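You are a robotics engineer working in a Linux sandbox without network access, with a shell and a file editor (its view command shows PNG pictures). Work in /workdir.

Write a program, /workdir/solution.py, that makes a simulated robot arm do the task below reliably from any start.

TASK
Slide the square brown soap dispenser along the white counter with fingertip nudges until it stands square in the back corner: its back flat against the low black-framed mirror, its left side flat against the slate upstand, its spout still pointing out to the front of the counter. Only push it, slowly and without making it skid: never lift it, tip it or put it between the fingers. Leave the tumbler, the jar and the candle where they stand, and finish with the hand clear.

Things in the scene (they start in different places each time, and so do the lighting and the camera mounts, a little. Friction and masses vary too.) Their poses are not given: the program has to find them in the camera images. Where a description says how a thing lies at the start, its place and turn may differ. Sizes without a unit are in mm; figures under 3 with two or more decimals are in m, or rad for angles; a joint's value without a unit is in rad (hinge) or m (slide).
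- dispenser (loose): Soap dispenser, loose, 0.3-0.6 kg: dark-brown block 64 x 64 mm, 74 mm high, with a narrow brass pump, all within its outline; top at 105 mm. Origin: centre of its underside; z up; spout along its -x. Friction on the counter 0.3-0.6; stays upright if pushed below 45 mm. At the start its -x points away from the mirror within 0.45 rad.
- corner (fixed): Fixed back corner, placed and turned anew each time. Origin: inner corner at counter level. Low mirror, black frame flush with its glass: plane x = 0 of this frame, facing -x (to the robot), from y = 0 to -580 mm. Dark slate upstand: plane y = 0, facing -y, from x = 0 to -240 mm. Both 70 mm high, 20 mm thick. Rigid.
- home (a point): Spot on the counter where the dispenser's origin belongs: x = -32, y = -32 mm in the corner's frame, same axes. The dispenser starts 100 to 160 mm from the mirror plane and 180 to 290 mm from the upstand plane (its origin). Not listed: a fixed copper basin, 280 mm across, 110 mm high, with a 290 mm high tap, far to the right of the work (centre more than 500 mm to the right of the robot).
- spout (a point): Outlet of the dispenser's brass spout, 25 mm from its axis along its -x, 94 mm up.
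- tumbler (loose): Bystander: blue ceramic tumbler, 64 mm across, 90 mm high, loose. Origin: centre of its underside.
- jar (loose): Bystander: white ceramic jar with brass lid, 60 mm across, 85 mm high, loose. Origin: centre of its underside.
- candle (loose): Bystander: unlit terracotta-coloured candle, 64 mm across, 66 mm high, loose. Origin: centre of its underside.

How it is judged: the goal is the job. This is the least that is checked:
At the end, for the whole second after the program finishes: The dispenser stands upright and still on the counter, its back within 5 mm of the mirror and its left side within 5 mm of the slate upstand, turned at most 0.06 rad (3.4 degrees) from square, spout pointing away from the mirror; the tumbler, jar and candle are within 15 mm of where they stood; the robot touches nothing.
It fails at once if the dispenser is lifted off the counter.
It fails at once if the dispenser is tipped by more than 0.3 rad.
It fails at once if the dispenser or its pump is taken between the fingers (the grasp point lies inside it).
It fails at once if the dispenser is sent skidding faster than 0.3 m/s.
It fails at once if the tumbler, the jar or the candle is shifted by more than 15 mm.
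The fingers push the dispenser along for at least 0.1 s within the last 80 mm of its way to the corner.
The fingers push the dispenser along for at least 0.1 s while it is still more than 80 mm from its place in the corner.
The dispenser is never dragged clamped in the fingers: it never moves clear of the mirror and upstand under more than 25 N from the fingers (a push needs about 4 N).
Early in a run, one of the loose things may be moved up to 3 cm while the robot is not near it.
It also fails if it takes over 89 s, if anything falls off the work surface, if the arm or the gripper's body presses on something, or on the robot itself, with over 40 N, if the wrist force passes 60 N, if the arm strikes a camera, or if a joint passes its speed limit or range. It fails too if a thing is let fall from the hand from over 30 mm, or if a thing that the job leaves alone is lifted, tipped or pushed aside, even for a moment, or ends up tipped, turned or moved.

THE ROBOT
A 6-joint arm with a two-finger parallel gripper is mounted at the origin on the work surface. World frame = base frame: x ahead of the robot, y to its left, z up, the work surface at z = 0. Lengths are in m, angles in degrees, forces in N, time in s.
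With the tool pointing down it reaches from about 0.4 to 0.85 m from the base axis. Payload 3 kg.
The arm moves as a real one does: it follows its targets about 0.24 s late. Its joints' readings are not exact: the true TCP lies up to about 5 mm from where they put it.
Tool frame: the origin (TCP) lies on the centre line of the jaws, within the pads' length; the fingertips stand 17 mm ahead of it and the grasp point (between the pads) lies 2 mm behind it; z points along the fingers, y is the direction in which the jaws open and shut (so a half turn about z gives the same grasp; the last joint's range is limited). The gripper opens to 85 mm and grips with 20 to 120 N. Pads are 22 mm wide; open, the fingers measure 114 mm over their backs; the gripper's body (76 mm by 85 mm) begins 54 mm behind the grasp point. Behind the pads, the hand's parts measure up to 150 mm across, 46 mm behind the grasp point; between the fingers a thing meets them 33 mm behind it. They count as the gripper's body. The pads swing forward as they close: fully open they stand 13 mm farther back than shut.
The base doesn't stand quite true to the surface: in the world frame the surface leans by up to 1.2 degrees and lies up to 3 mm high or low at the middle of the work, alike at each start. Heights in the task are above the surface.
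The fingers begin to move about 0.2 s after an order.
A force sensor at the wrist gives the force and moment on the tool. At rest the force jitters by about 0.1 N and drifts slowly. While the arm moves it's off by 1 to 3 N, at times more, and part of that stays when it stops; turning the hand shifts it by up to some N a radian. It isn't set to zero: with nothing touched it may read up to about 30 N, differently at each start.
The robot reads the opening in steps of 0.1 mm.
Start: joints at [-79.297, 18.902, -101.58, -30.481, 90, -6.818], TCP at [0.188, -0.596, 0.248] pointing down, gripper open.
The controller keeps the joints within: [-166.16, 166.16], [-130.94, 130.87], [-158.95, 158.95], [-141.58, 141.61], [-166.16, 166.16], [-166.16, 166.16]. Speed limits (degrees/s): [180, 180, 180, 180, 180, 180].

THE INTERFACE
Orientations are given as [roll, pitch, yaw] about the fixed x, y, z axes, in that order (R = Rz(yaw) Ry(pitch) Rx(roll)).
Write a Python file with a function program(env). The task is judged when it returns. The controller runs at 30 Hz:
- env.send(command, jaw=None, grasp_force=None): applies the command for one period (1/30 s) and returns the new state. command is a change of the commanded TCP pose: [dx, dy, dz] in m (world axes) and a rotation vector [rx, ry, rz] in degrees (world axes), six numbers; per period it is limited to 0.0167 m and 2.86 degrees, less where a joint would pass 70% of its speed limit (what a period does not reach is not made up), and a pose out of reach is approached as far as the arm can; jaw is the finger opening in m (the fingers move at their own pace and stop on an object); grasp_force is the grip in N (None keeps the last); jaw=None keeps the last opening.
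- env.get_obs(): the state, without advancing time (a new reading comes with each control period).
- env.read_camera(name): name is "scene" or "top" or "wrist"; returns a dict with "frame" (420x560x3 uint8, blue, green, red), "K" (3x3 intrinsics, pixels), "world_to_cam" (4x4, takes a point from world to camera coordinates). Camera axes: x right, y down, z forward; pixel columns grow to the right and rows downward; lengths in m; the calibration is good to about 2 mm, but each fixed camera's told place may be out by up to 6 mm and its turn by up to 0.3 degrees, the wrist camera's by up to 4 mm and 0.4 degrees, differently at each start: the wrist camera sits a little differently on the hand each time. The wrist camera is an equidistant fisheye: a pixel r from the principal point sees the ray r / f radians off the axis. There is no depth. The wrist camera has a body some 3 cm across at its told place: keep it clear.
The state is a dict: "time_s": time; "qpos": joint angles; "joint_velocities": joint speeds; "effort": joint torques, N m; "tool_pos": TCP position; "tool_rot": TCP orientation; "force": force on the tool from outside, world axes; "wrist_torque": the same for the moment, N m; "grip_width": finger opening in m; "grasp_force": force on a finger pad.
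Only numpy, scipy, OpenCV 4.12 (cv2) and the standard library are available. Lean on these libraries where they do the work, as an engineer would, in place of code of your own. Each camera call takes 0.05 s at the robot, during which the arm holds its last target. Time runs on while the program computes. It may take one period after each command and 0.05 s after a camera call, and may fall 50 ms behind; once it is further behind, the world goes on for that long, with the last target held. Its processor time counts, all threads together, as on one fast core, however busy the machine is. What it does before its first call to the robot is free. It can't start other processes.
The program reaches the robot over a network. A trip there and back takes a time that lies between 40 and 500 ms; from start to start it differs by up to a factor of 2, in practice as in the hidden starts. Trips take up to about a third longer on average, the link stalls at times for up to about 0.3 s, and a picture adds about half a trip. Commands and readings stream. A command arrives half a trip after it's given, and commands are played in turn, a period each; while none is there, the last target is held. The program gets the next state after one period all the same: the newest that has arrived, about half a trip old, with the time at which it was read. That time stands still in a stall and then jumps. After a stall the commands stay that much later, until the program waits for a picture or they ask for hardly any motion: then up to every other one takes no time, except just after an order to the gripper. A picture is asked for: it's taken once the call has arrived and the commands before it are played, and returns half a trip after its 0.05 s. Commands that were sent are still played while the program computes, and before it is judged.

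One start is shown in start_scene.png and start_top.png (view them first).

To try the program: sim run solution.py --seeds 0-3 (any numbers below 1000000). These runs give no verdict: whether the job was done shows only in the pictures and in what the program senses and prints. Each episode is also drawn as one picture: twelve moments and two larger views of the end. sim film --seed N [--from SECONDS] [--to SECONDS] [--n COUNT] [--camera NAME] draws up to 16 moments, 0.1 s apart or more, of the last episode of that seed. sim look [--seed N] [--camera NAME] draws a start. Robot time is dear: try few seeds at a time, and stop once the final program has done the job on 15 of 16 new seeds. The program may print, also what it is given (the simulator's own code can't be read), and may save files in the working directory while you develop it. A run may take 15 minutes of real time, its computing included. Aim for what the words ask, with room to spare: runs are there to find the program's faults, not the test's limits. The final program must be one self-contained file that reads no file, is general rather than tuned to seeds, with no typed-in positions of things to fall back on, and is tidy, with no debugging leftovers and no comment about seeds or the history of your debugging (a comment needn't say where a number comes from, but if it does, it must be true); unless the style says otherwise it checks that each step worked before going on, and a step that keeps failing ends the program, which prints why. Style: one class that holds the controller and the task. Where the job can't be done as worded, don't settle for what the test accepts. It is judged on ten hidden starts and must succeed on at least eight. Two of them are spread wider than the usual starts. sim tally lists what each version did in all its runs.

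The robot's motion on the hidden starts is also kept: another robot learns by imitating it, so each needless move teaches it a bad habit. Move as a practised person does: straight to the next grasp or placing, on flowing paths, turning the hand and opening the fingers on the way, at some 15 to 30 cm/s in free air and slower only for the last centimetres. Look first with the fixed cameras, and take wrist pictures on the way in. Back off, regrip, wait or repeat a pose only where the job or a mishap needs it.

View /workdir/start_scene.png

View /workdir/start_top.png

```bash
cd /workdir; ls -la; sim --help; sim run --help; sim look --help; sim film --help; nproc; python3 -c "import matplotlib; print(1)"
```

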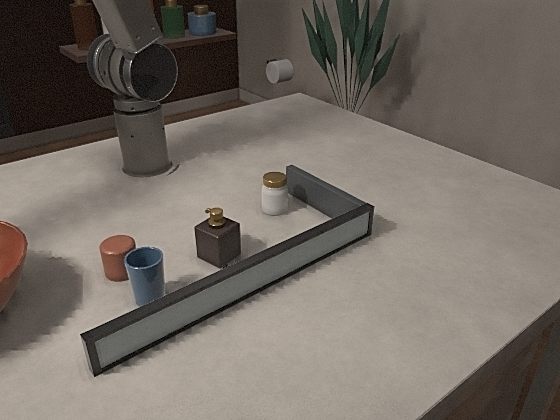

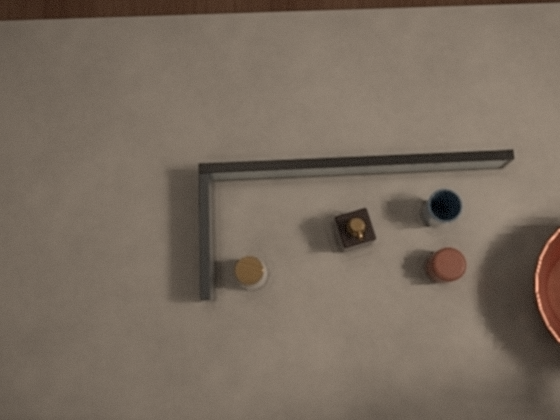

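```text
total 604
drwxr-xr-x  3 agent agent   4096 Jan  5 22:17 .
drwxr-xr-x 23 root  root    4096 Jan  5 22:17 ..
drwxr-xr-x  2 agent agent   4096 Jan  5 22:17 pics
-rw-r--r--  1 agent agent 330988 Jan  1  1970 start_scene.png
-rw-r--r--  1 agent agent 271410 Jan  1  1970 start_top.png
usage: sim [-h] {run,look,film,tally} ...

positional arguments:
  {run,look,film,tally}

options:
  -h, --help            show this help message and exit
usage: sim run [-h] [--seeds SEEDS] [--film] program

positional arguments:
  program

options:
  -h, --help     show this help message and exit
  --seeds SEEDS
  --film
usage: sim look [-h] [--seed SEED] [--camera CAMERA]

options:
  -h, --help       show this help message and exit
  --seed SEED
  --camera CAMERA
usage: sim film [-h] [--seed SEED] [--from START] [--to STOP] [--n N]
                [--camera CAMERA]

options:
  -h, --help       show this help message and exit
  --seed SEED
  --from START
  --to STOP
  --n N
  --camera CAMERA
4
Traceback (most recent call last):
  File "<string>", line 1, in <module>
    import matplotlib; print(1)
    ^^^^^^^^^^^^^^^^^
ModuleNotFoundError: No module named 'matplotlib'
```

```bash
cd /workdir; mkdir -p data; cat > cap.py <<'E'
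import numpy as np, pickle, time, os
def program(env):
    o=env.get_obs()
    d={n:env.read_camera(n) for n in ("top","scene","wrist")}
    d['top2']=env.read_camera('top')
    d['obs']=o
    k=len(os.listdir('/workdir/data'))
    name='/workdir/data/c_%d.pkl'%(int(d['top']['frame'].sum())%100000)
    pickle.dump(d,open(name,'wb'))
    np.set_printoptions(precision=4,suppress=True)
    print(name,o, env.get_obs()['time_s'])
    for n in ("top","scene","wrist"):
        print(n,d[n]['K'].ravel(),np.linalg.inv(d[n]['world_to_cam']))
E
time sim run cap.py --seeds 0-1; ls data pics; sim look --seed 2 --camera top; sim tally
```

```text
seed 0: ran (2.64 s)
  peaks (forces smoothed over 0.04 s; joint_speed as a share of its limit): {'wrist_N': 0.02, 'joint_speed': 0.0}
  printed:
    /workdir/data/c_81029.pkl {'time_s': 0.0, 'qpos': array([ -79.3101,   18.9295, -101.601 ,  -30.4625,   90.    ,   -6.8189]), 'joint_velocities': array([ 0.0904, -0.0409, -0.179 , -0.0645, -0.1374, -0.0015]), 'effort': array([  0.7396, -49.6126,  27.995 ,  -5.6329,   0.0206,   0.0018]), 'tool_pos': array([ 0.188 , -0.5958,  0.2477]), 'tool_rot': array([-179.9919,    0.0676,  -72.4912]), 'force': array([  3.7099,   6.915 , -11.5688]), 'wrist_torque': array([ 0.2325, -0.014 ,  0.0676]), 'grasp_force': 0.0, 'grip_width': 0.08534599999999999} 1.2417
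    top [621.3827   0.     278.0512   0.     621.3827 203.912    0.       0.
       1.    ] [[-0.0072 -0.9857  0.1682  0.3169]
     [-0.9999  0.0049 -0.0141  0.0686]
     [ 0.0131 -0.1683 -0.9856  1.2102]
     [ 0.      0.      0.      1.    ]]
    scene [501.4525   0.     282.3492   0.     501.4525 208.3644   0.       0.
       1.    ] [[ 0.6275  0.4026 -0.6664  1.1621]
     [ 0.7785 -0.3415  0.5267 -0.4583]
     [-0.0155 -0.8493 -0.5277  0.6063]
     [ 0.      0.      0.      1.    ]]
    wrist [325.1923   0.     284.7062   0.     325.1923 213.7363   0.       0.
       1.    ] [[-0.9537 -0.2898 -0.0803  0.2297]
     [-0.3007  0.9178  0.2591 -0.6551]
     [-0.0014  0.2713 -0.9625  0.3727]
     [ 0.      0.      0.      1.    ]]
seed 1: ran (2.58 s)
  peaks (forces smoothed over 0.04 s; joint_speed as a share of its limit): {'wrist_N': 0.02, 'joint_speed': 0.0}
  printed:
    /workdir/data/c_59619.pkl {'time_s': 0.0, 'qpos': array([ -79.3098,   18.9298, -101.6014,  -30.4628,   90.0001,   -6.8181]), 'joint_velocities': array([-0.0187,  0.0361, -0.1557, -0.0054,  0.1663,  0.1362]), 'effort': array([  0.7405, -49.6182,  27.9971,  -5.6323,   0.0253,   0.004 ]), 'tool_pos': array([ 0.188 , -0.5958,  0.2477]), 'tool_rot': array([-179.9918,    0.068 ,  -72.4917]), 'force': array([ 0.9702, -6.7459, -2.9873]), 'wrist_torque': array([0.0287, 0.0049, 0.0191]), 'grasp_force': 0.0, 'grip_width': 0.08534599999999999} 1.15
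    top [621.3827   0.     278.0512   0.     621.3827 203.912    0.       0.
       1.    ] [[-0.0198 -0.9841  0.1764  0.2997]
     [-0.9998  0.0183 -0.0103  0.0794]
     [ 0.0069 -0.1766 -0.9843  1.2314]
     [ 0.      0.      0.      1.    ]]
    scene [501.4525   0.     282.3492   0.     501.4525 208.3644   0.       0.
       1.    ] [[ 0.6442  0.3728 -0.6679  1.1642]
     [ 0.7648 -0.3255  0.556  -0.4801]
     [-0.0101 -0.8689 -0.4948  0.5681]
     [ 0.      0.      0.      1.    ]]
    wrist [325.1923   0.     284.7062   0.     325.1923 213.7363   0.       0.
       1.    ] [[-0.9537 -0.2898 -0.0803  0.2297]
     [-0.3007  0.9178  0.2591 -0.6551]
     [-0.0014  0.2713 -0.9625  0.3727]
     [ 0.      0.      0.      1.    ]]
2 run
data:
c_59619.pkl
c_81029.pkl

pics:
picture: /workdir/pics/look_1.png
version 1, cap.py: 2 runs, on seeds 0-1; peak wrist force 0 N, highest fall 0 mm, largest shift of a thing to be left alone 0 mm
The program as it stands hasn't run.

real	0m5.074s
user	0m0.037s
sys	0m0.012s
```

```bash
cd /workdir; for s in 3 4 5 6 7 8 9 10 11 12 13; do sim look --seed $s --camera top; done; python3 -c "
import cv2,numpy as np,pickle
I=[cv2.imread('pics/look_%d.png'%i) for i in range(1,13)];print(I[0].shape)
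I=[cv2.resize(i,(560,420)) for i in I]
cv2.imwrite('m.png',np.vstack([np.hstack(I[i*3:i*3+3]) for i in range(4)]))
d=pickle.load(open('data/c_81029.pkl','rb'));e=pickle.load(open('data/c_59619.pkl','rb'))
cv2.imwrite('n.png',np.vstack([np.hstack([x[n]['frame'] for n in ('top','scene','wrist')]) for x in (d,e)]))
"
```

View /workdir/m.png

View /workdir/n.png

```text
picture: /workdir/pics/look_2.png
picture: /workdir/pics/look_3.png
picture: /workdir/pics/look_4.png
picture: /workdir/pics/look_5.png
picture: /workdir/pics/look_6.png
picture: /workdir/pics/look_7.png
picture: /workdir/pics/look_8.png
picture: /workdir/pics/look_9.png
picture: /workdir/pics/look_10.png
picture: /workdir/pics/look_11.png
picture: /workdir/pics/look_12.png
(420, 560, 3)
```

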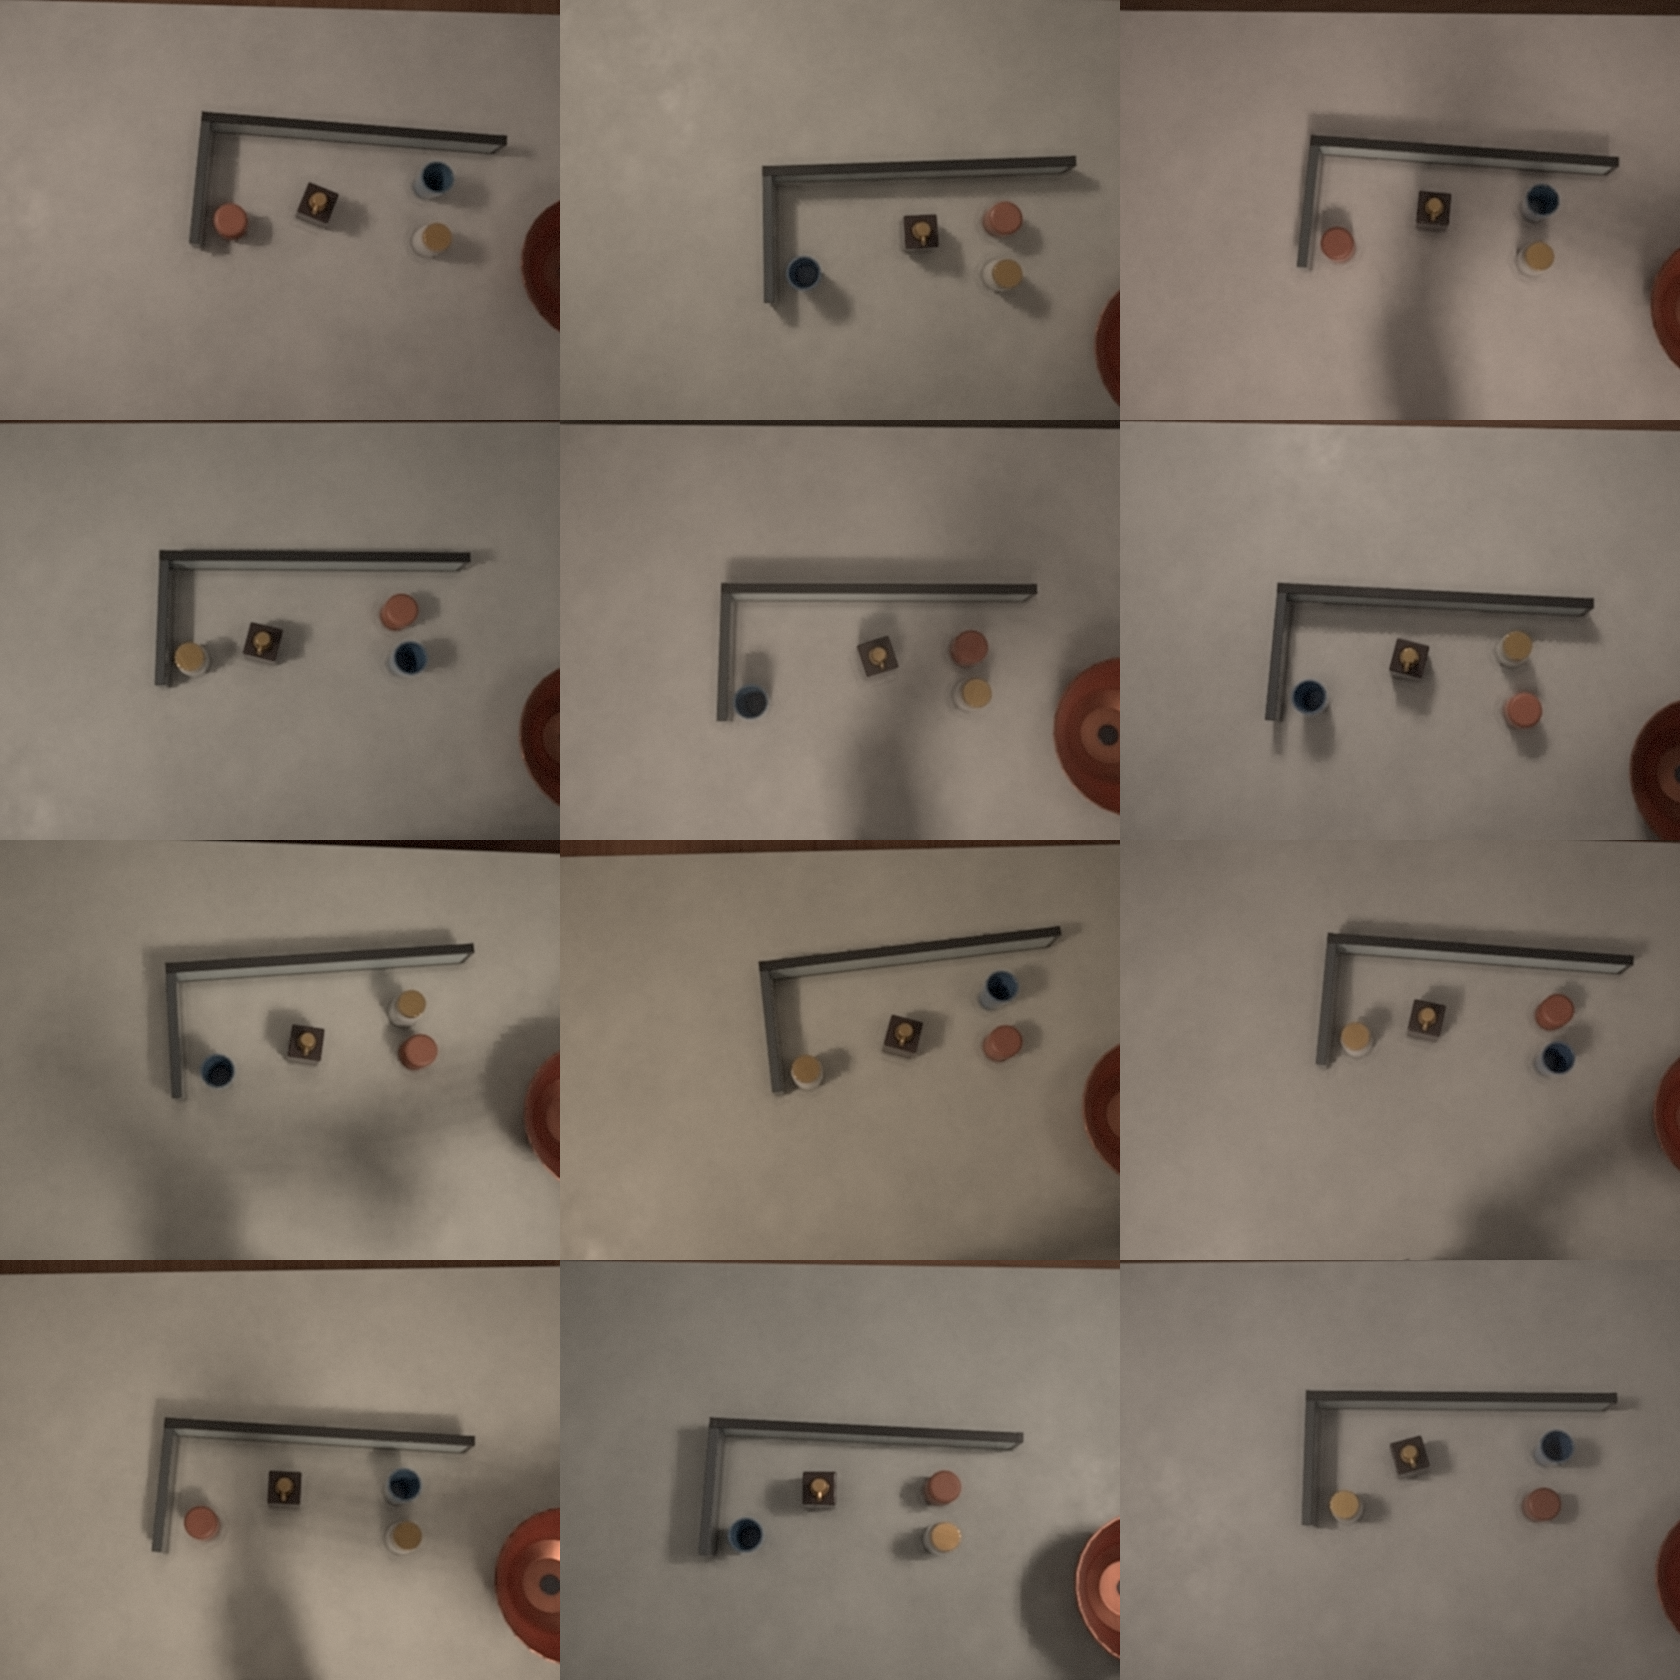

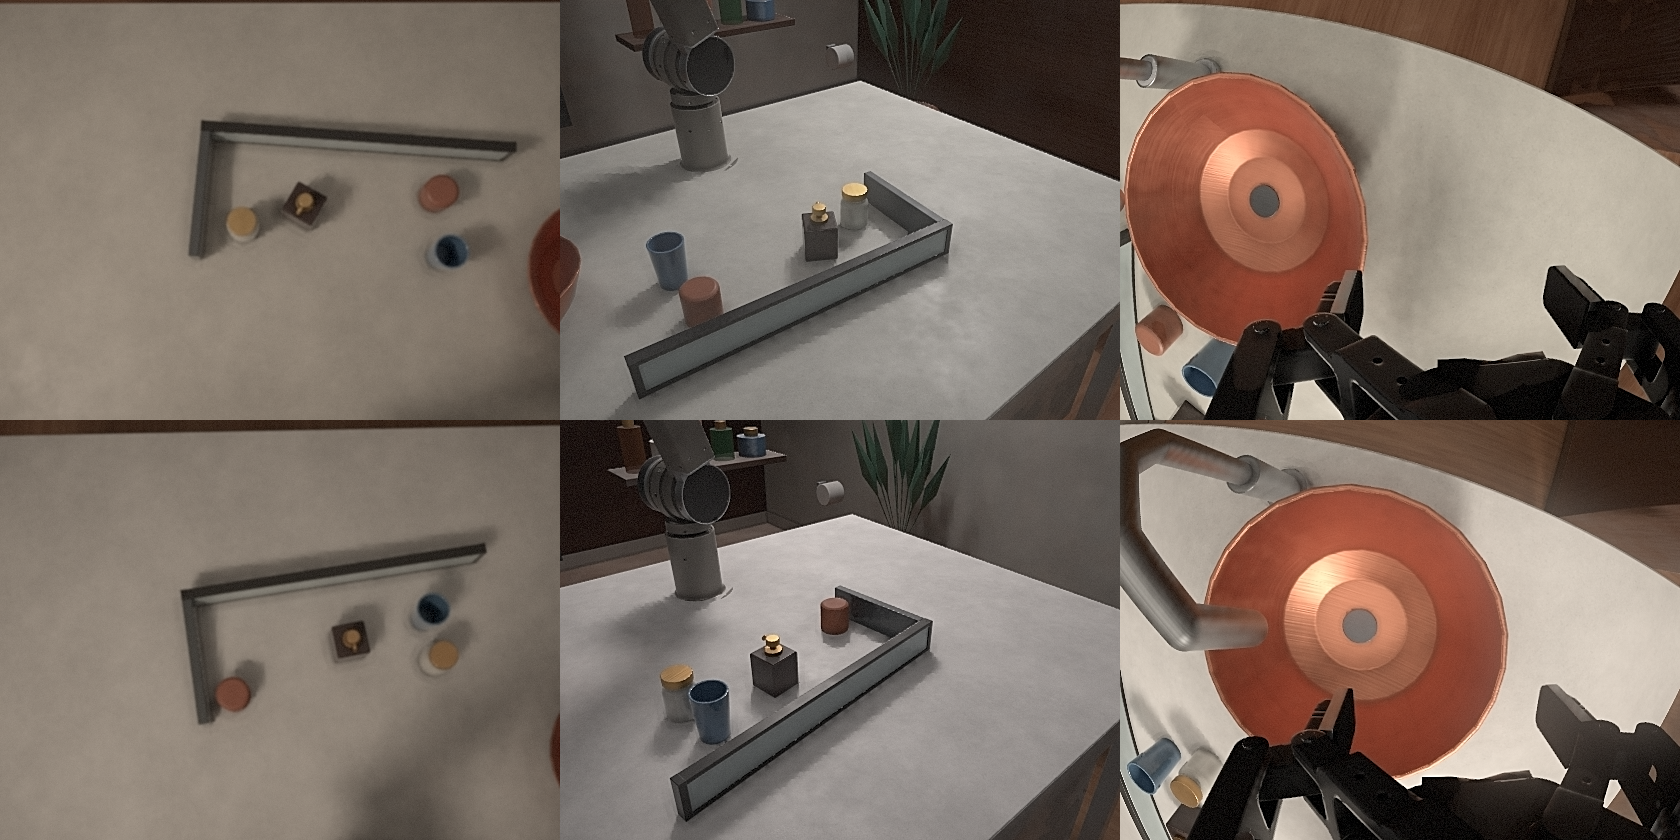

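```bash
cd /workdir; for s in 3 4 5 6 7 8 9 11 12; do sim look --seed $s --camera wrist; done | tee l.txt; python3 -c "
import cv2,numpy as np,pickle
I=[cv2.imread(l.split()[1]) for l in open('l.txt')]
cv2.imwrite('m.png',np.vstack([np.hstack(I[i*3:i*3+3]) for i in range(3)]))
d=pickle.load(open('data/c_81029.pkl','rb'))
cv2.imwrite('n.png',cv2.resize(d['top']['frame'][100:300,170:530],None,fx=4,fy=4,interpolation=cv2.INTER_CUBIC))
"
```

View /workdir/m.png

View /workdir/n.png

```text
picture: /workdir/pics/look_13.png
picture: /workdir/pics/look_14.png
picture: /workdir/pics/look_15.png
picture: /workdir/pics/look_16.png
picture: /workdir/pics/look_17.png
picture: /workdir/pics/look_18.png
picture: /workdir/pics/look_19.png
picture: /workdir/pics/look_20.png
picture: /workdir/pics/look_21.png
```

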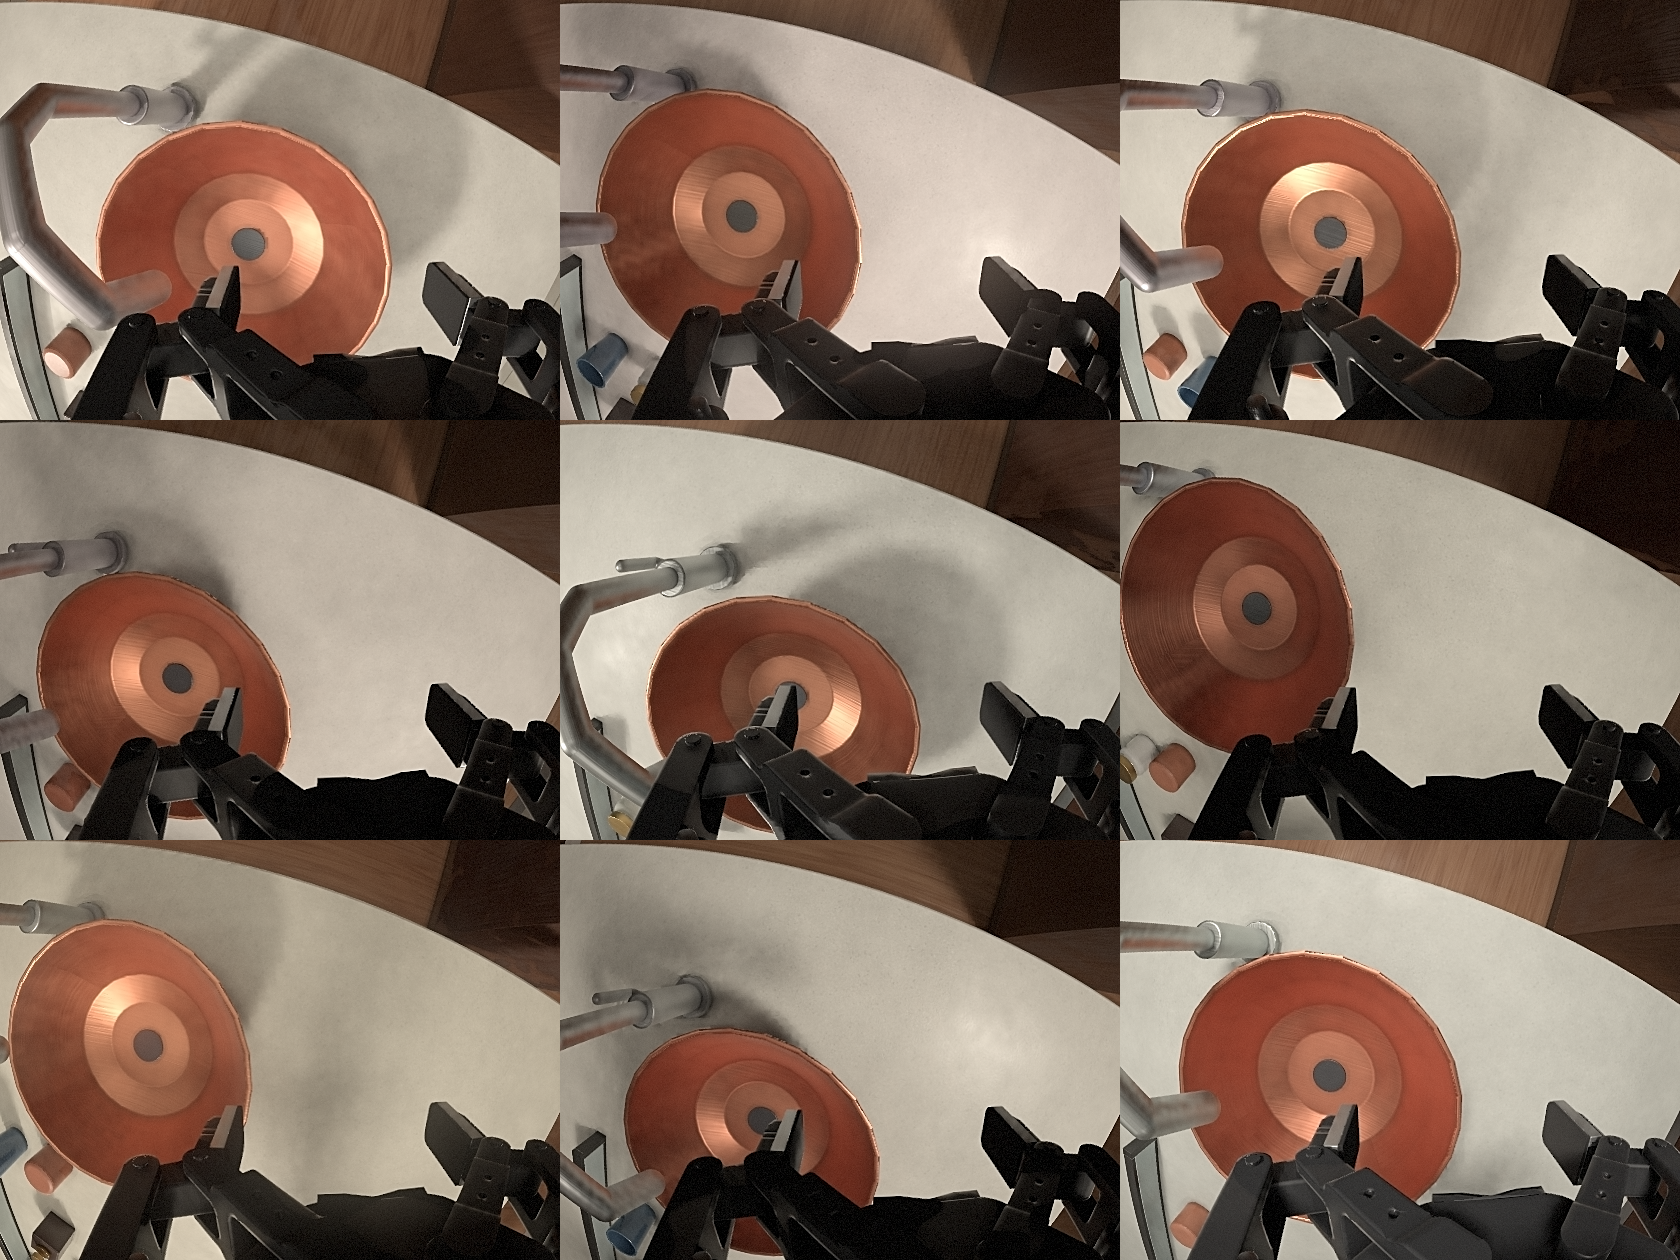

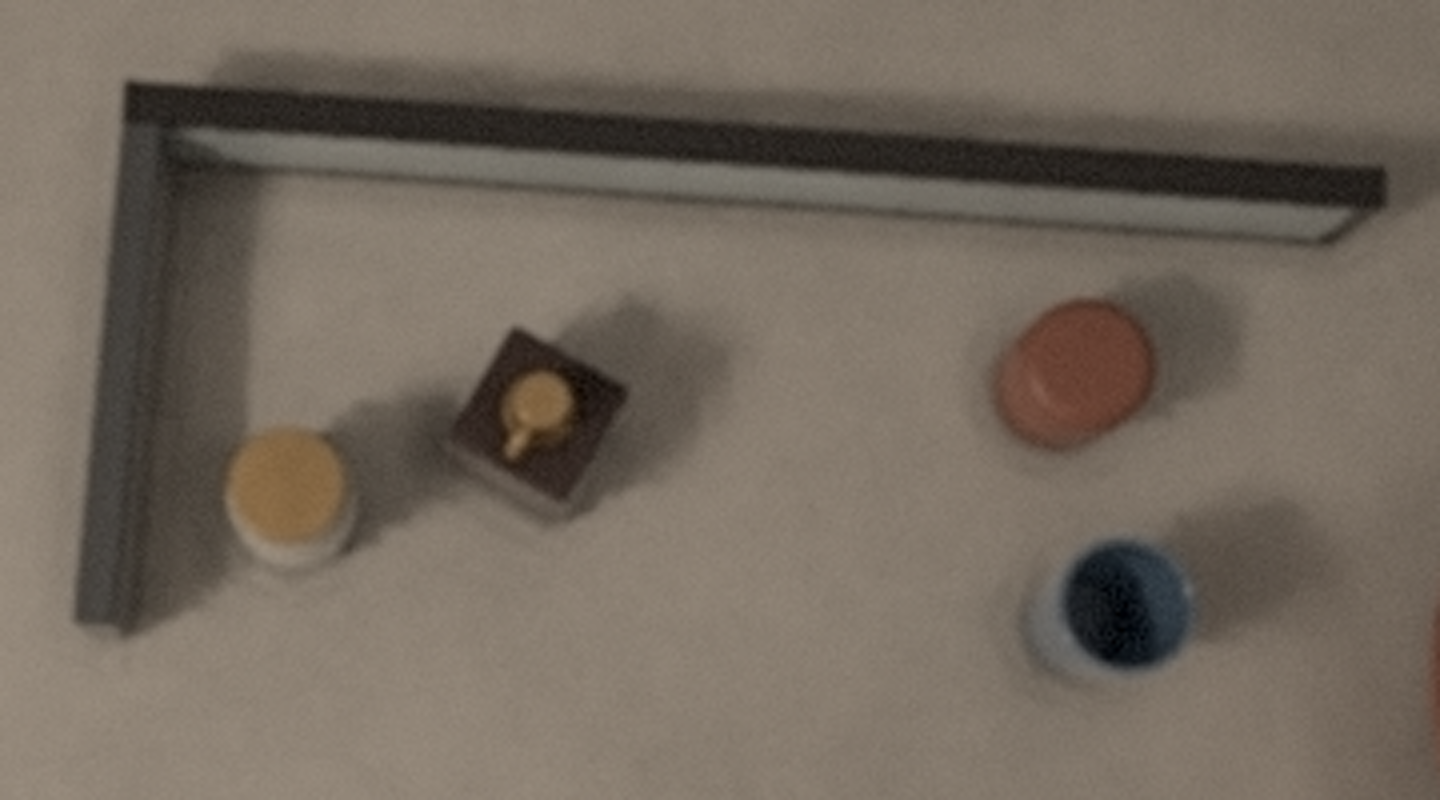

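```bash
cd /workdir; cat > part1.py <<'E'
import cv2
import numpy as np
from scipy.interpolate import BSpline
from scipy.optimize import least_squares
from scipy.spatial.transform import Rotation, Slerp

HALF, BLOCK_TOP = 0.032, 0.074
WALL, WALL_TOP, MIRROR_LEN, UPSTAND_LEN = 0.020, 0.070, 0.580, 0.240
BYSTANDERS = {"tumbler": (0.032, 0.090), "jar": (0.030, 0.085), "candle": (0.032, 0.066)}
DT=1/30

def place(pose, points):
    """Points given in the frame pose = (x, y, z, yaw), in that frame's parent."""
    c, s = np.cos(pose[3]), np.sin(pose[3])
    return np.asarray(points) @ np.array([[c, s, 0], [-s, c, 0], [0, 0, 1]]) + pose[:3]

def local(pose, points):
    return place((0, 0, 0, -pose[3]), np.asarray(points) - pose[:3])

def project(view, points):
    T, K = view["world_to_cam"], view["K"]
    p = points @ T[:3, :3].T + T[:3, 3]
    if view["fisheye"]:
        r = np.hypot(p[..., 0], p[..., 1]) + 1e-12
        scale = np.arctan2(r, p[..., 2]) / r
    else:
        scale = 1 / p[..., 2]
    return p[..., :2] * scale[..., None] * K[[0, 1], [0, 1]] + K[:2, 2]

def sample(view, points):
    uv = project(view, points).astype(np.float32)
    return cv2.remap(view["image"], uv, None, cv2.INTER_LINEAR, borderMode=cv2.BORDER_REPLICATE)

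CELL=0.002
def plan_view(view, pose, xs, ys, height, cell=CELL):
    x, y = np.meshgrid(np.arange(*xs, cell), np.arange(*ys, cell), indexing="ij")
    grid = place(pose, np.stack([x, y, np.full_like(x, height)], -1))
    return sample(view, grid), grid

def prep(v,name):
    v['fisheye']=name=='wrist'
    im=cv2.GaussianBlur(v['frame'].astype(np.float32),(0,0),0.8)
    v['image']=im/np.percentile(im[::6,::6].reshape(-1,3),65,axis=0).astype(np.float32)
    return v

def find_corner(view):
    cell=0.004
    img,grid=plan_view(view,np.zeros(4),(0.25,0.95),(-0.5,0.5),WALL_TOP,cell)
    grey=img.mean(-1)
    ridge=cv2.morphologyEx(grey,cv2.MORPH_BLACKHAT,np.ones((13,13),np.uint8))
    dark=(ridge>0.25)&(grey<0.7)&(img[...,2]<1.25*img[...,0])
    pts=grid[dark]; w=ridge[dark]
    best=(0,None)
    bins=np.arange(-1,1.2,0.002)
    def peak(v,w):
        h=np.convolve(np.histogram(v,len(bins)-1,(bins[0],bins[-1]),weights=w)[0],np.ones(10),'valid')
        return h.max(),bins[h.argmax()]
    for yaw in np.radians(np.arange(-30,30.1,0.75)):
        s,x=peak(pts[:,0]*np.cos(yaw)+pts[:,1]*np.sin(yaw),w)
        if s>best[0]: best=(s,x,yaw)
    s,x,yaw=best
    q=local(np.array([0,0,0,yaw]),pts)
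    m=(q[:,0]<x-0.02)&(q[:,0]>x-UPSTAND_LEN)
    s2,y=peak(q[m,1],w[m])
    return np.r_[place((0,0,0,yaw),[x,y,0]),yaw]

def outline(segments, step):
    pts,nrm=[],[]
    for a,b in segments:
        a,b=np.array(a),np.array(b); L=np.linalg.norm(b-a); n=max(int(L/step),3)
        t=np.linspace(0.004/L,1-0.004/L,n)[:,None]
        pts.append(a+t*(b-a)); nrm.append(np.tile(np.cross((b-a)/L,[0,0,1]),(n,1)))
    return np.vstack(pts),np.vstack(nrm)
def loop(xy,z):
    p=[(x,y,z) for x,y in xy]; return list(zip(p,p[1:]))
CORNER_EDGES=outline(loop([(0,0),(0,-MIRROR_LEN),(WALL,-MIRROR_LEN),(WALL,WALL),(-UPSTAND_LEN,WALL),(-UPSTAND_LEN,0)],WALL_TOP),0.008)
BLOCK_EDGES=outline(loop(HALF*np.array([(-1,-1),(1,-1),(1,1),(-1,1),(-1,-1)]),BLOCK_TOP),0.004)

def fit(view,pose,edges,reaches,free=[0,1,3]):
    pose=np.array(pose,float); P,N=edges
    for reach in reaches:
        off=np.linspace(-reach,reach,41)
        line=place(pose,P[:,None]+off[:,None]*N[:,None])
        g=np.gradient(sample(view,line).mean(-1),axis=1)
        k=g[:,1:-1].argmax(1)+1; i=np.arange(len(P))
        found=project(view,line[i,k])
        along=project(view,place(pose,P+0.001*np.cross(N,[0,0,1])))-project(view,place(pose,P))
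        n=along[:,::-1]*[1,-1]/np.linalg.norm(along,axis=1,keepdims=True)
        def res(v):
            pose[free]=v
            return ((project(view,place(pose,P))-found)*n).sum(1)
        r=least_squares(res,pose[free],loss='cauchy',f_scale=0.7,x_scale=0.001,max_nfev=15)
        e=res(r.x)
    return pose,np.mean(abs(e)<1),found

def disc(r0,r1,n):
    r=np.hypot(*np.mgrid[-n:n+1,-n:n+1])*CELL
    k=((r>=r0)&(r<r1)).astype(np.float32); return k/k.sum()
def colours(img):
    b,g,r=np.moveaxis(img+0.02,-1,0)
    return {"tumbler":b>1.25*r,"jar":(g>1.25*b)&(r<1.4*g)&(r>0.4),"candle":(r>1.4*g)&(r>0.4)}
def spot(mask_in,mask_ring,r0,r1,r2,sign):
    n=int(r2/CELL)
    s=cv2.filter2D(mask_in.astype(np.float32),-1,disc(0,r0,n))+sign*cv2.filter2D(mask_ring.astype(np.float32),-1,disc(r1,r2,n))
    return np.unravel_index(s.argmax(),s.shape),s.max()
def find_things(view,corner):
    out={}
    for name,(rad,h) in BYSTANDERS.items():
        img,grid=plan_view(view,corner,(-0.38,0.02),(-0.62,0.04),h)
        m=colours(img)[name]
        i,s=spot(m,m,rad,rad+0.004,rad+0.02,-1)
        out[name]=(grid[i],s)
    img,grid=plan_view(view,corner,(-0.26,0.0),(-0.40,0.0),BLOCK_TOP)
    i,s=spot(colours(img)['jar'],img.mean(-1)<0.55,0.014,0.02,0.031,1)
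    c=grid[i]
    P,N=BLOCK_EDGES
    cands=[np.array([c[0]+dx,c[1]+dy,corner[2],corner[3]+a]) for a in np.radians(np.arange(-45,45,5)) for dx in (-.004,0,.004) for dy in (-.004,0,.004)]
    sc=[sample(view,place(p,np.stack([P+0.003*N,P-0.003*N]))).mean((1,2))@[1,-1] for p in cands]
    return cands[np.argmax(sc)],s,out
E
cat > t1.py <<'E'
from part1 import *
import pickle,glob,time
np.set_printoptions(precision=4,suppress=True)
ims=[]
for f in sorted(glob.glob('data/c_*')):
    d=pickle.load(open(f,'rb'))
    for n in ('top','top2'):
        t=time.process_time()
        v=prep(d[n],'top');c0=find_corner(v);c,q,fo=fit(v,c0,CORNER_EDGES,(.014,.005))
        b0,s,o=find_things(v,c);b,qb,fb=fit(v,b0,BLOCK_EDGES,(.006,.004))
        print(c0,c,q,'|',local(c,b[:3]),b[3]-c[3],s,qb,{k:(local(c,p),round(float(s),2)) for k,(p,s) in o.items()},time.process_time()-t)
        print('  z',fit(v,c,CORNER_EDGES,(.005,),[0,1,2,3])[:2])
    row=[]
    for n in ('top','scene'):
        v=prep(d[n],n);im=cv2.resize(v['frame'],None,fx=2,fy=2)
        for p in np.vstack([place(c,CORNER_EDGES[0]),place(b,BLOCK_EDGES[0])]+[p[None] for p,s in o.values()]):
            cv2.circle(im,tuple(np.round(project(v,p)*2+.5).astype(int).tolist()),1,(0,255,0),-1)
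        row.append(im[200:820,100:1080])
    ims.append(np.hstack(row))
cv2.imwrite('m.png',np.vstack(ims))
E
python3 t1.py
```

View /workdir/m.png

```text
[0.5618 0.2229 0.     0.144 ] [0.561  0.2316 0.     0.1396] 0.9675675675675676 | [-0.1262 -0.2854  0.    ] 0.024124595624335138 2.0 0.921875 {'tumbler': (array([-0.098, -0.45 ,  0.09 ]), 0.81), 'jar': (array([-0.19 , -0.452,  0.085]), 0.64), 'candle': (array([-0.194, -0.052,  0.066]), 0.79)} 0.09637396499999995
  z (array([ 0.5622,  0.2322, -0.0051,  0.1396]), np.float64(0.9945945945945946))
[0.5618 0.2229 0.     0.144 ] [0.5611 0.2315 0.     0.1395] 0.9567567567567568 | [-0.1263 -0.2855  0.    ] 0.017747740524549693 2.0 0.96875 {'tumbler': (array([-0.098, -0.45 ,  0.09 ]), 0.8), 'jar': (array([-0.19 , -0.452,  0.085]), 0.64), 'candle': (array([-0.194, -0.052,  0.066]), 0.79)} 0.08780995000000003
  z (array([ 0.5626,  0.2323, -0.0061,  0.1392]), np.float64(0.9891891891891892))
[ 0.6175 -0.2853  0.     -0.0785] [ 0.6174 -0.2841  0.     -0.0711] 0.5081081081081081 | [-0.2595 -0.4016  0.    ] 0.0523391359115727 1.0 0.484375 {'tumbler': (array([-0.2 ,  0.01,  0.09]), 0.7), 'jar': (array([-0.38 , -0.62 ,  0.085]), 0.0), 'candle': (array([-0.084,  0.038,  0.066]), 0.78)} 0.09767955800000006
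  z (array([ 0.6192, -0.2861, -0.0059, -0.0713]), np.float64(0.4972972972972973))
[ 0.6172 -0.2893  0.     -0.0785] [ 0.6183 -0.2889  0.     -0.0933] 0.5027027027027027 | [-0.2683 -0.3931  0.    ] 0.6676700360652809 1.0 0.484375 {'tumbler': (array([-0.2  ,  0.012,  0.09 ]), 0.7), 'jar': (array([-0.38 , -0.62 ,  0.085]), 0.0), 'candle': (array([-0.086,  0.038,  0.066]), 0.88)} 0.098680981
  z (array([ 0.6173, -0.2885,  0.001 , -0.0929]), np.float64(0.4756756756756757))
```

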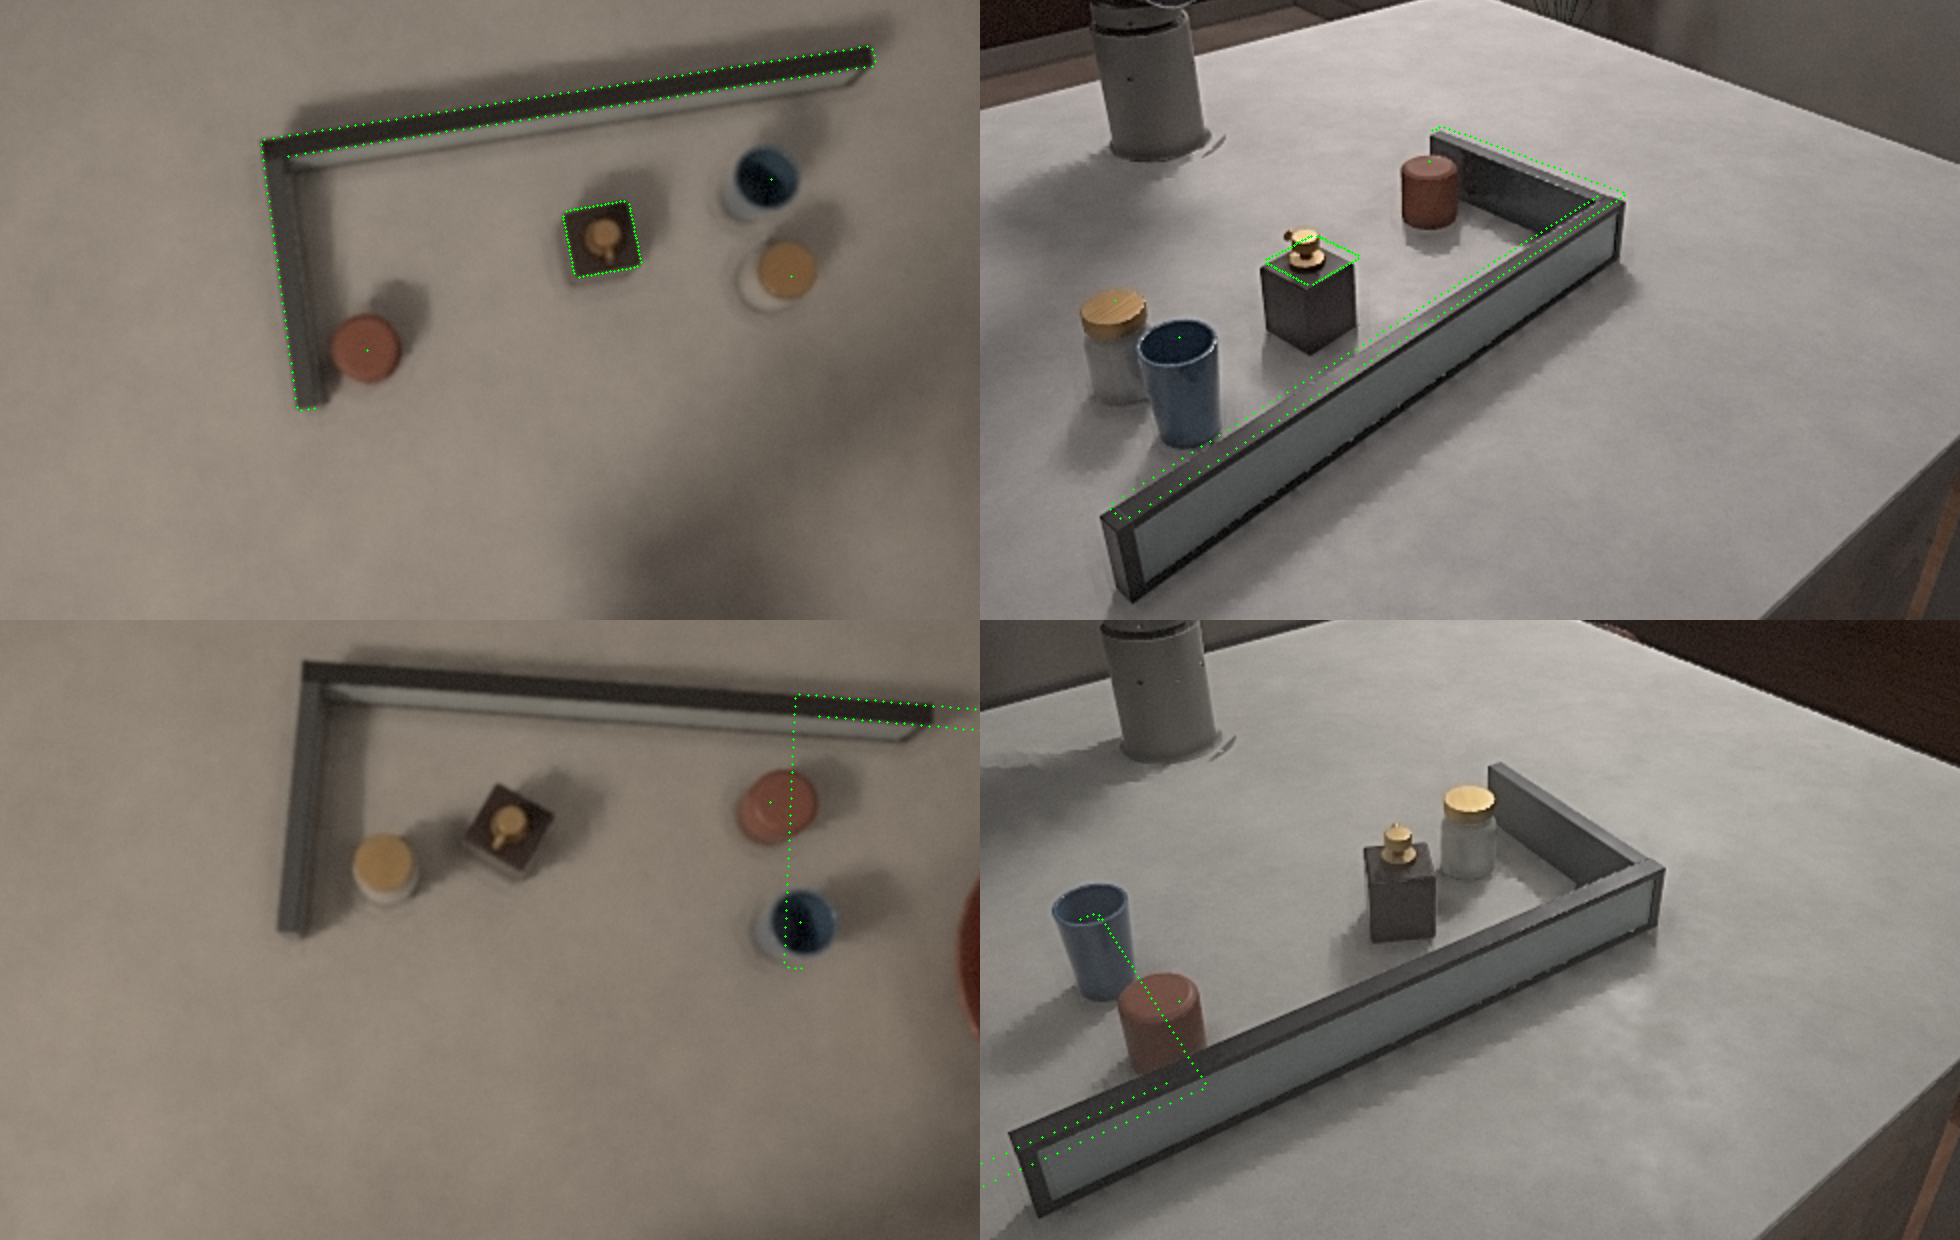

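```bash
cd /workdir; python3 - <<'E'
s=open('part1.py').read()
s=s.replace("""def peak(v,w):""","def peak(v,w,n=10):").replace("np.ones(10),'valid'","np.ones(n),'valid'")
s=s.replace("""    m=(q[:,0]<x-0.02)&(q[:,0]>x-UPSTAND_LEN)
    s2,y=peak(q[m,1],w[m])
""","""    m=(q[:,0]<x+WALL)&(q[:,0]>x)
    s2,y=peak(q[m,1],w[m],300); y+=MIRROR_LEN
""")
open('part1.py','w').write(s)
E
cat > t2.py <<'E'
from part1 import *
import pickle
np.set_printoptions(precision=3,suppress=True,linewidth=250)
d=pickle.load(open('data/c_81029.pkl','rb'))['top']
for i in range(1,13):
    v=prep(dict(d,frame=cv2.imread('pics/look_%d.png'%i)),'top')
    c0=find_corner(v);c,q,fo=fit(v,c0,CORNER_EDGES,(.014,.014,.005),[0,1,2,3])
    b0,s,o=find_things(v,c);b,qb,fb=fit(v,b0,BLOCK_EDGES,(.006,.004))
    print(c,round(q,2),b[:2],local(c,b[:3])[:2],round(b[3]-c[3],2),s,qb)
    g=np.mgrid[-.015:.015:.002,-.015:.015:.002,0:1].T[0]
    for k,(p,s) in o.items():
        x=sample(v,p+g).reshape(-1,3)+.02
        print('   ',k,local(c,p)[:2],round(float(s),2),'r',np.percentile(x[:,2],[10,90]),'r/g',np.percentile(x[:,2]/x[:,1],[10,90]),'g/b',np.percentile(x[:,1]/x[:,0],[10,90]))
E
python3 t2.py
```

```text
[ 0.681  0.182 -0.032 -0.085] 0.99 [ 0.519 -0.024] [-0.144 -0.219] -0.31 1.9862069 0.859375
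    tumbler [-0.082 -0.442] 0.84 r [0.05  0.316] r/g [0.634 0.756] g/b [0.683 0.815]
    jar [-0.198 -0.448] 0.66 r [0.777 0.803] r/g [1.208 1.231] g/b [1.355 1.432]
    candle [-0.192 -0.058] 0.86 r [0.882 0.902] r/g [1.472 1.492] g/b [1.162 1.173]
[0.566 0.059 0.01  0.031] 0.78 [ 0.458 -0.098] [-0.114 -0.154] -0.04 1.9793103 0.609375
    tumbler [-0.2    0.028] 0.05 r [0.495 0.73 ] r/g [0.908 1.012] g/b [0.888 1.014]
    jar [-0.202 -0.306] 0.62 r [0.743 0.783] r/g [1.172 1.207] g/b [1.296 1.394]
    candle [-0.098 -0.316] 0.67 r [0.784 0.805] r/g [1.424 1.446] g/b [1.139 1.152]
[ 0.632  0.204 -0.025 -0.078] 0.96 [ 0.507 -0.015] [-0.107 -0.228] -0.04 2.0 0.796875
    tumbler [-0.082 -0.432] 0.77 r [0.083 0.162] r/g [0.654 0.818] g/b [0.717 0.846]
    jar [-0.19  -0.432] 0.65 r [0.841 0.88 ] r/g [1.158 1.175] g/b [1.362 1.425]
    candle [-0.19 -0.05] 0.69 r [0.821 0.844] r/g [1.443 1.462] g/b [1.142 1.153]
[ 0.641  0.26  -0.019 -0.011] 0.97 [0.482 0.081] [-0.157 -0.18 ] -0.26 1.9725536 0.90625
    tumbler [-0.192 -0.454] 0.86 r [0.053 0.281] r/g [0.633 0.765] g/b [0.636 0.777]
    jar [-0.192 -0.044] 0.69 r [0.88  0.944] r/g [1.181 1.197] g/b [1.374 1.416]
    candle [-0.098 -0.442] 0.86 r [0.83  0.859] r/g [1.475 1.494] g/b [1.174 1.188]
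[ 0.574  0.254 -0.012 -0.008] 0.99 [ 0.452 -0.02 ] [-0.12  -0.275] 0.31 1.781982 1.0
    tumbler [-0.206 -0.046] 0.36 r [0.259 0.319] r/g [0.904 0.962] g/b [0.885 0.927]
    jar [-0.196 -0.458] 0.57 r [0.884 0.928] r/g [1.131 1.169] g/b [1.23  1.333]
    candle [-0.106 -0.452] 0.66 r [0.649 0.685] r/g [1.425 1.467] g/b [1.126 1.151]
[0.351 0.272 0.016 0.355] 0.44 [0.446 0.033] [ 0.006 -0.257] -0.64 1.4137931 0.671875
    tumbler [ 0.018 -0.066] 0.78 r [0.102 0.459] r/g [0.694 0.896] g/b [0.679 0.875]
    jar [-0.048 -0.45 ] 0.64 r [0.809 0.839] r/g [1.166 1.188] g/b [1.344 1.41 ]
    candle [-0.16  -0.418] 0.78 r [0.83  0.854] r/g [1.483 1.502] g/b [1.149 1.164]
[ 0.655  0.248 -0.015  0.064] 0.98 [ 0.517 -0.   ] [-0.154 -0.238] -0.22 1.954256 0.984375
    tumbler [-0.2  -0.07] 0.82 r [0.087 0.194] r/g [0.705 0.91 ] g/b [0.722 0.833]
    jar [-0.102 -0.446] 0.61 r [0.887 0.924] r/g [1.165 1.193] g/b [1.286 1.378]
    candle [-0.186 -0.448] 0.83 r [0.951 0.971] r/g [1.422 1.436] g/b [1.128 1.141]
[ 0.664  0.185 -0.03   0.119] 0.97 [ 0.536 -0.073] [-0.158 -0.241] -0.39 1.9473594 0.96875
    tumbler [-0.094 -0.438] 0.9 r [0.047 0.318] r/g [0.66  0.773] g/b [0.63  0.754]
    jar [-0.21 -0.05] 0.57 r [0.833 0.874] r/g [1.163 1.195] g/b [1.276 1.369]
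    candle [-0.198 -0.436] 0.76 r [0.766 0.782] r/g [1.458 1.478] g/b [1.117 1.131]
[ 0.716  0.17  -0.023 -0.081] 0.99 [ 0.565 -0.003] [-0.136 -0.184] -0.14 1.9497515 0.984375
    tumbler [-0.198 -0.436] 0.8 r [0.076 0.294] r/g [0.732 0.881] g/b [0.643 0.764]
    jar [-0.19  -0.056] 0.55 r [0.96  1.011] r/g [1.156 1.184] g/b [1.252 1.339]
    candle [-0.104 -0.43 ] 0.9 r [0.776 0.81 ] r/g [1.489 1.52 ] g/b [1.146 1.165]
[ 0.588  0.252 -0.027 -0.066] 0.95 [0.471 0.041] [-0.102 -0.219] 0.03 1.9635446 0.8125
    tumbler [-0.088 -0.442] 0.86 r [0.067 0.171] r/g [0.661 0.848] g/b [0.673 0.779]
    jar [-0.186 -0.452] 0.63 r [0.674 0.697] r/g [1.191 1.214] g/b [1.345 1.415]
    candle [-0.18  -0.068] 0.71 r [0.776 0.823] r/g [1.47  1.491] g/b [1.13  1.143]
[ 0.586  0.279 -0.017 -0.055] 0.97 [0.469 0.091] [-0.107 -0.194] 0.02 1.8738894 0.6875
    tumbler [-0.202 -0.068] 0.85 r [0.075 0.185] r/g [0.68  0.874] g/b [0.709 0.818]
    jar [-0.194 -0.434] 0.57 r [1.101 1.237] r/g [1.179 1.226] g/b [1.239 1.345]
    candle [-0.098 -0.432] 0.31 r [0.941 0.976] r/g [1.389 1.403] g/b [1.114 1.129]
[ 0.636  0.192 -0.007 -0.012] 0.95 [0.529 0.031] [-0.105 -0.163] 0.27 1.880786 0.875
    tumbler [-0.094 -0.438] 0.58 r [0.221 0.368] r/g [0.839 0.962] g/b [0.804 0.898]
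    jar [-0.206 -0.046] 0.57 r [1.045 1.106] r/g [1.141 1.176] g/b [1.264 1.359]
    candle [-0.334 -0.62 ] 0.07 r [0.454 0.734] r/g [1.072 2.106] g/b [1.023 1.27 ]
```

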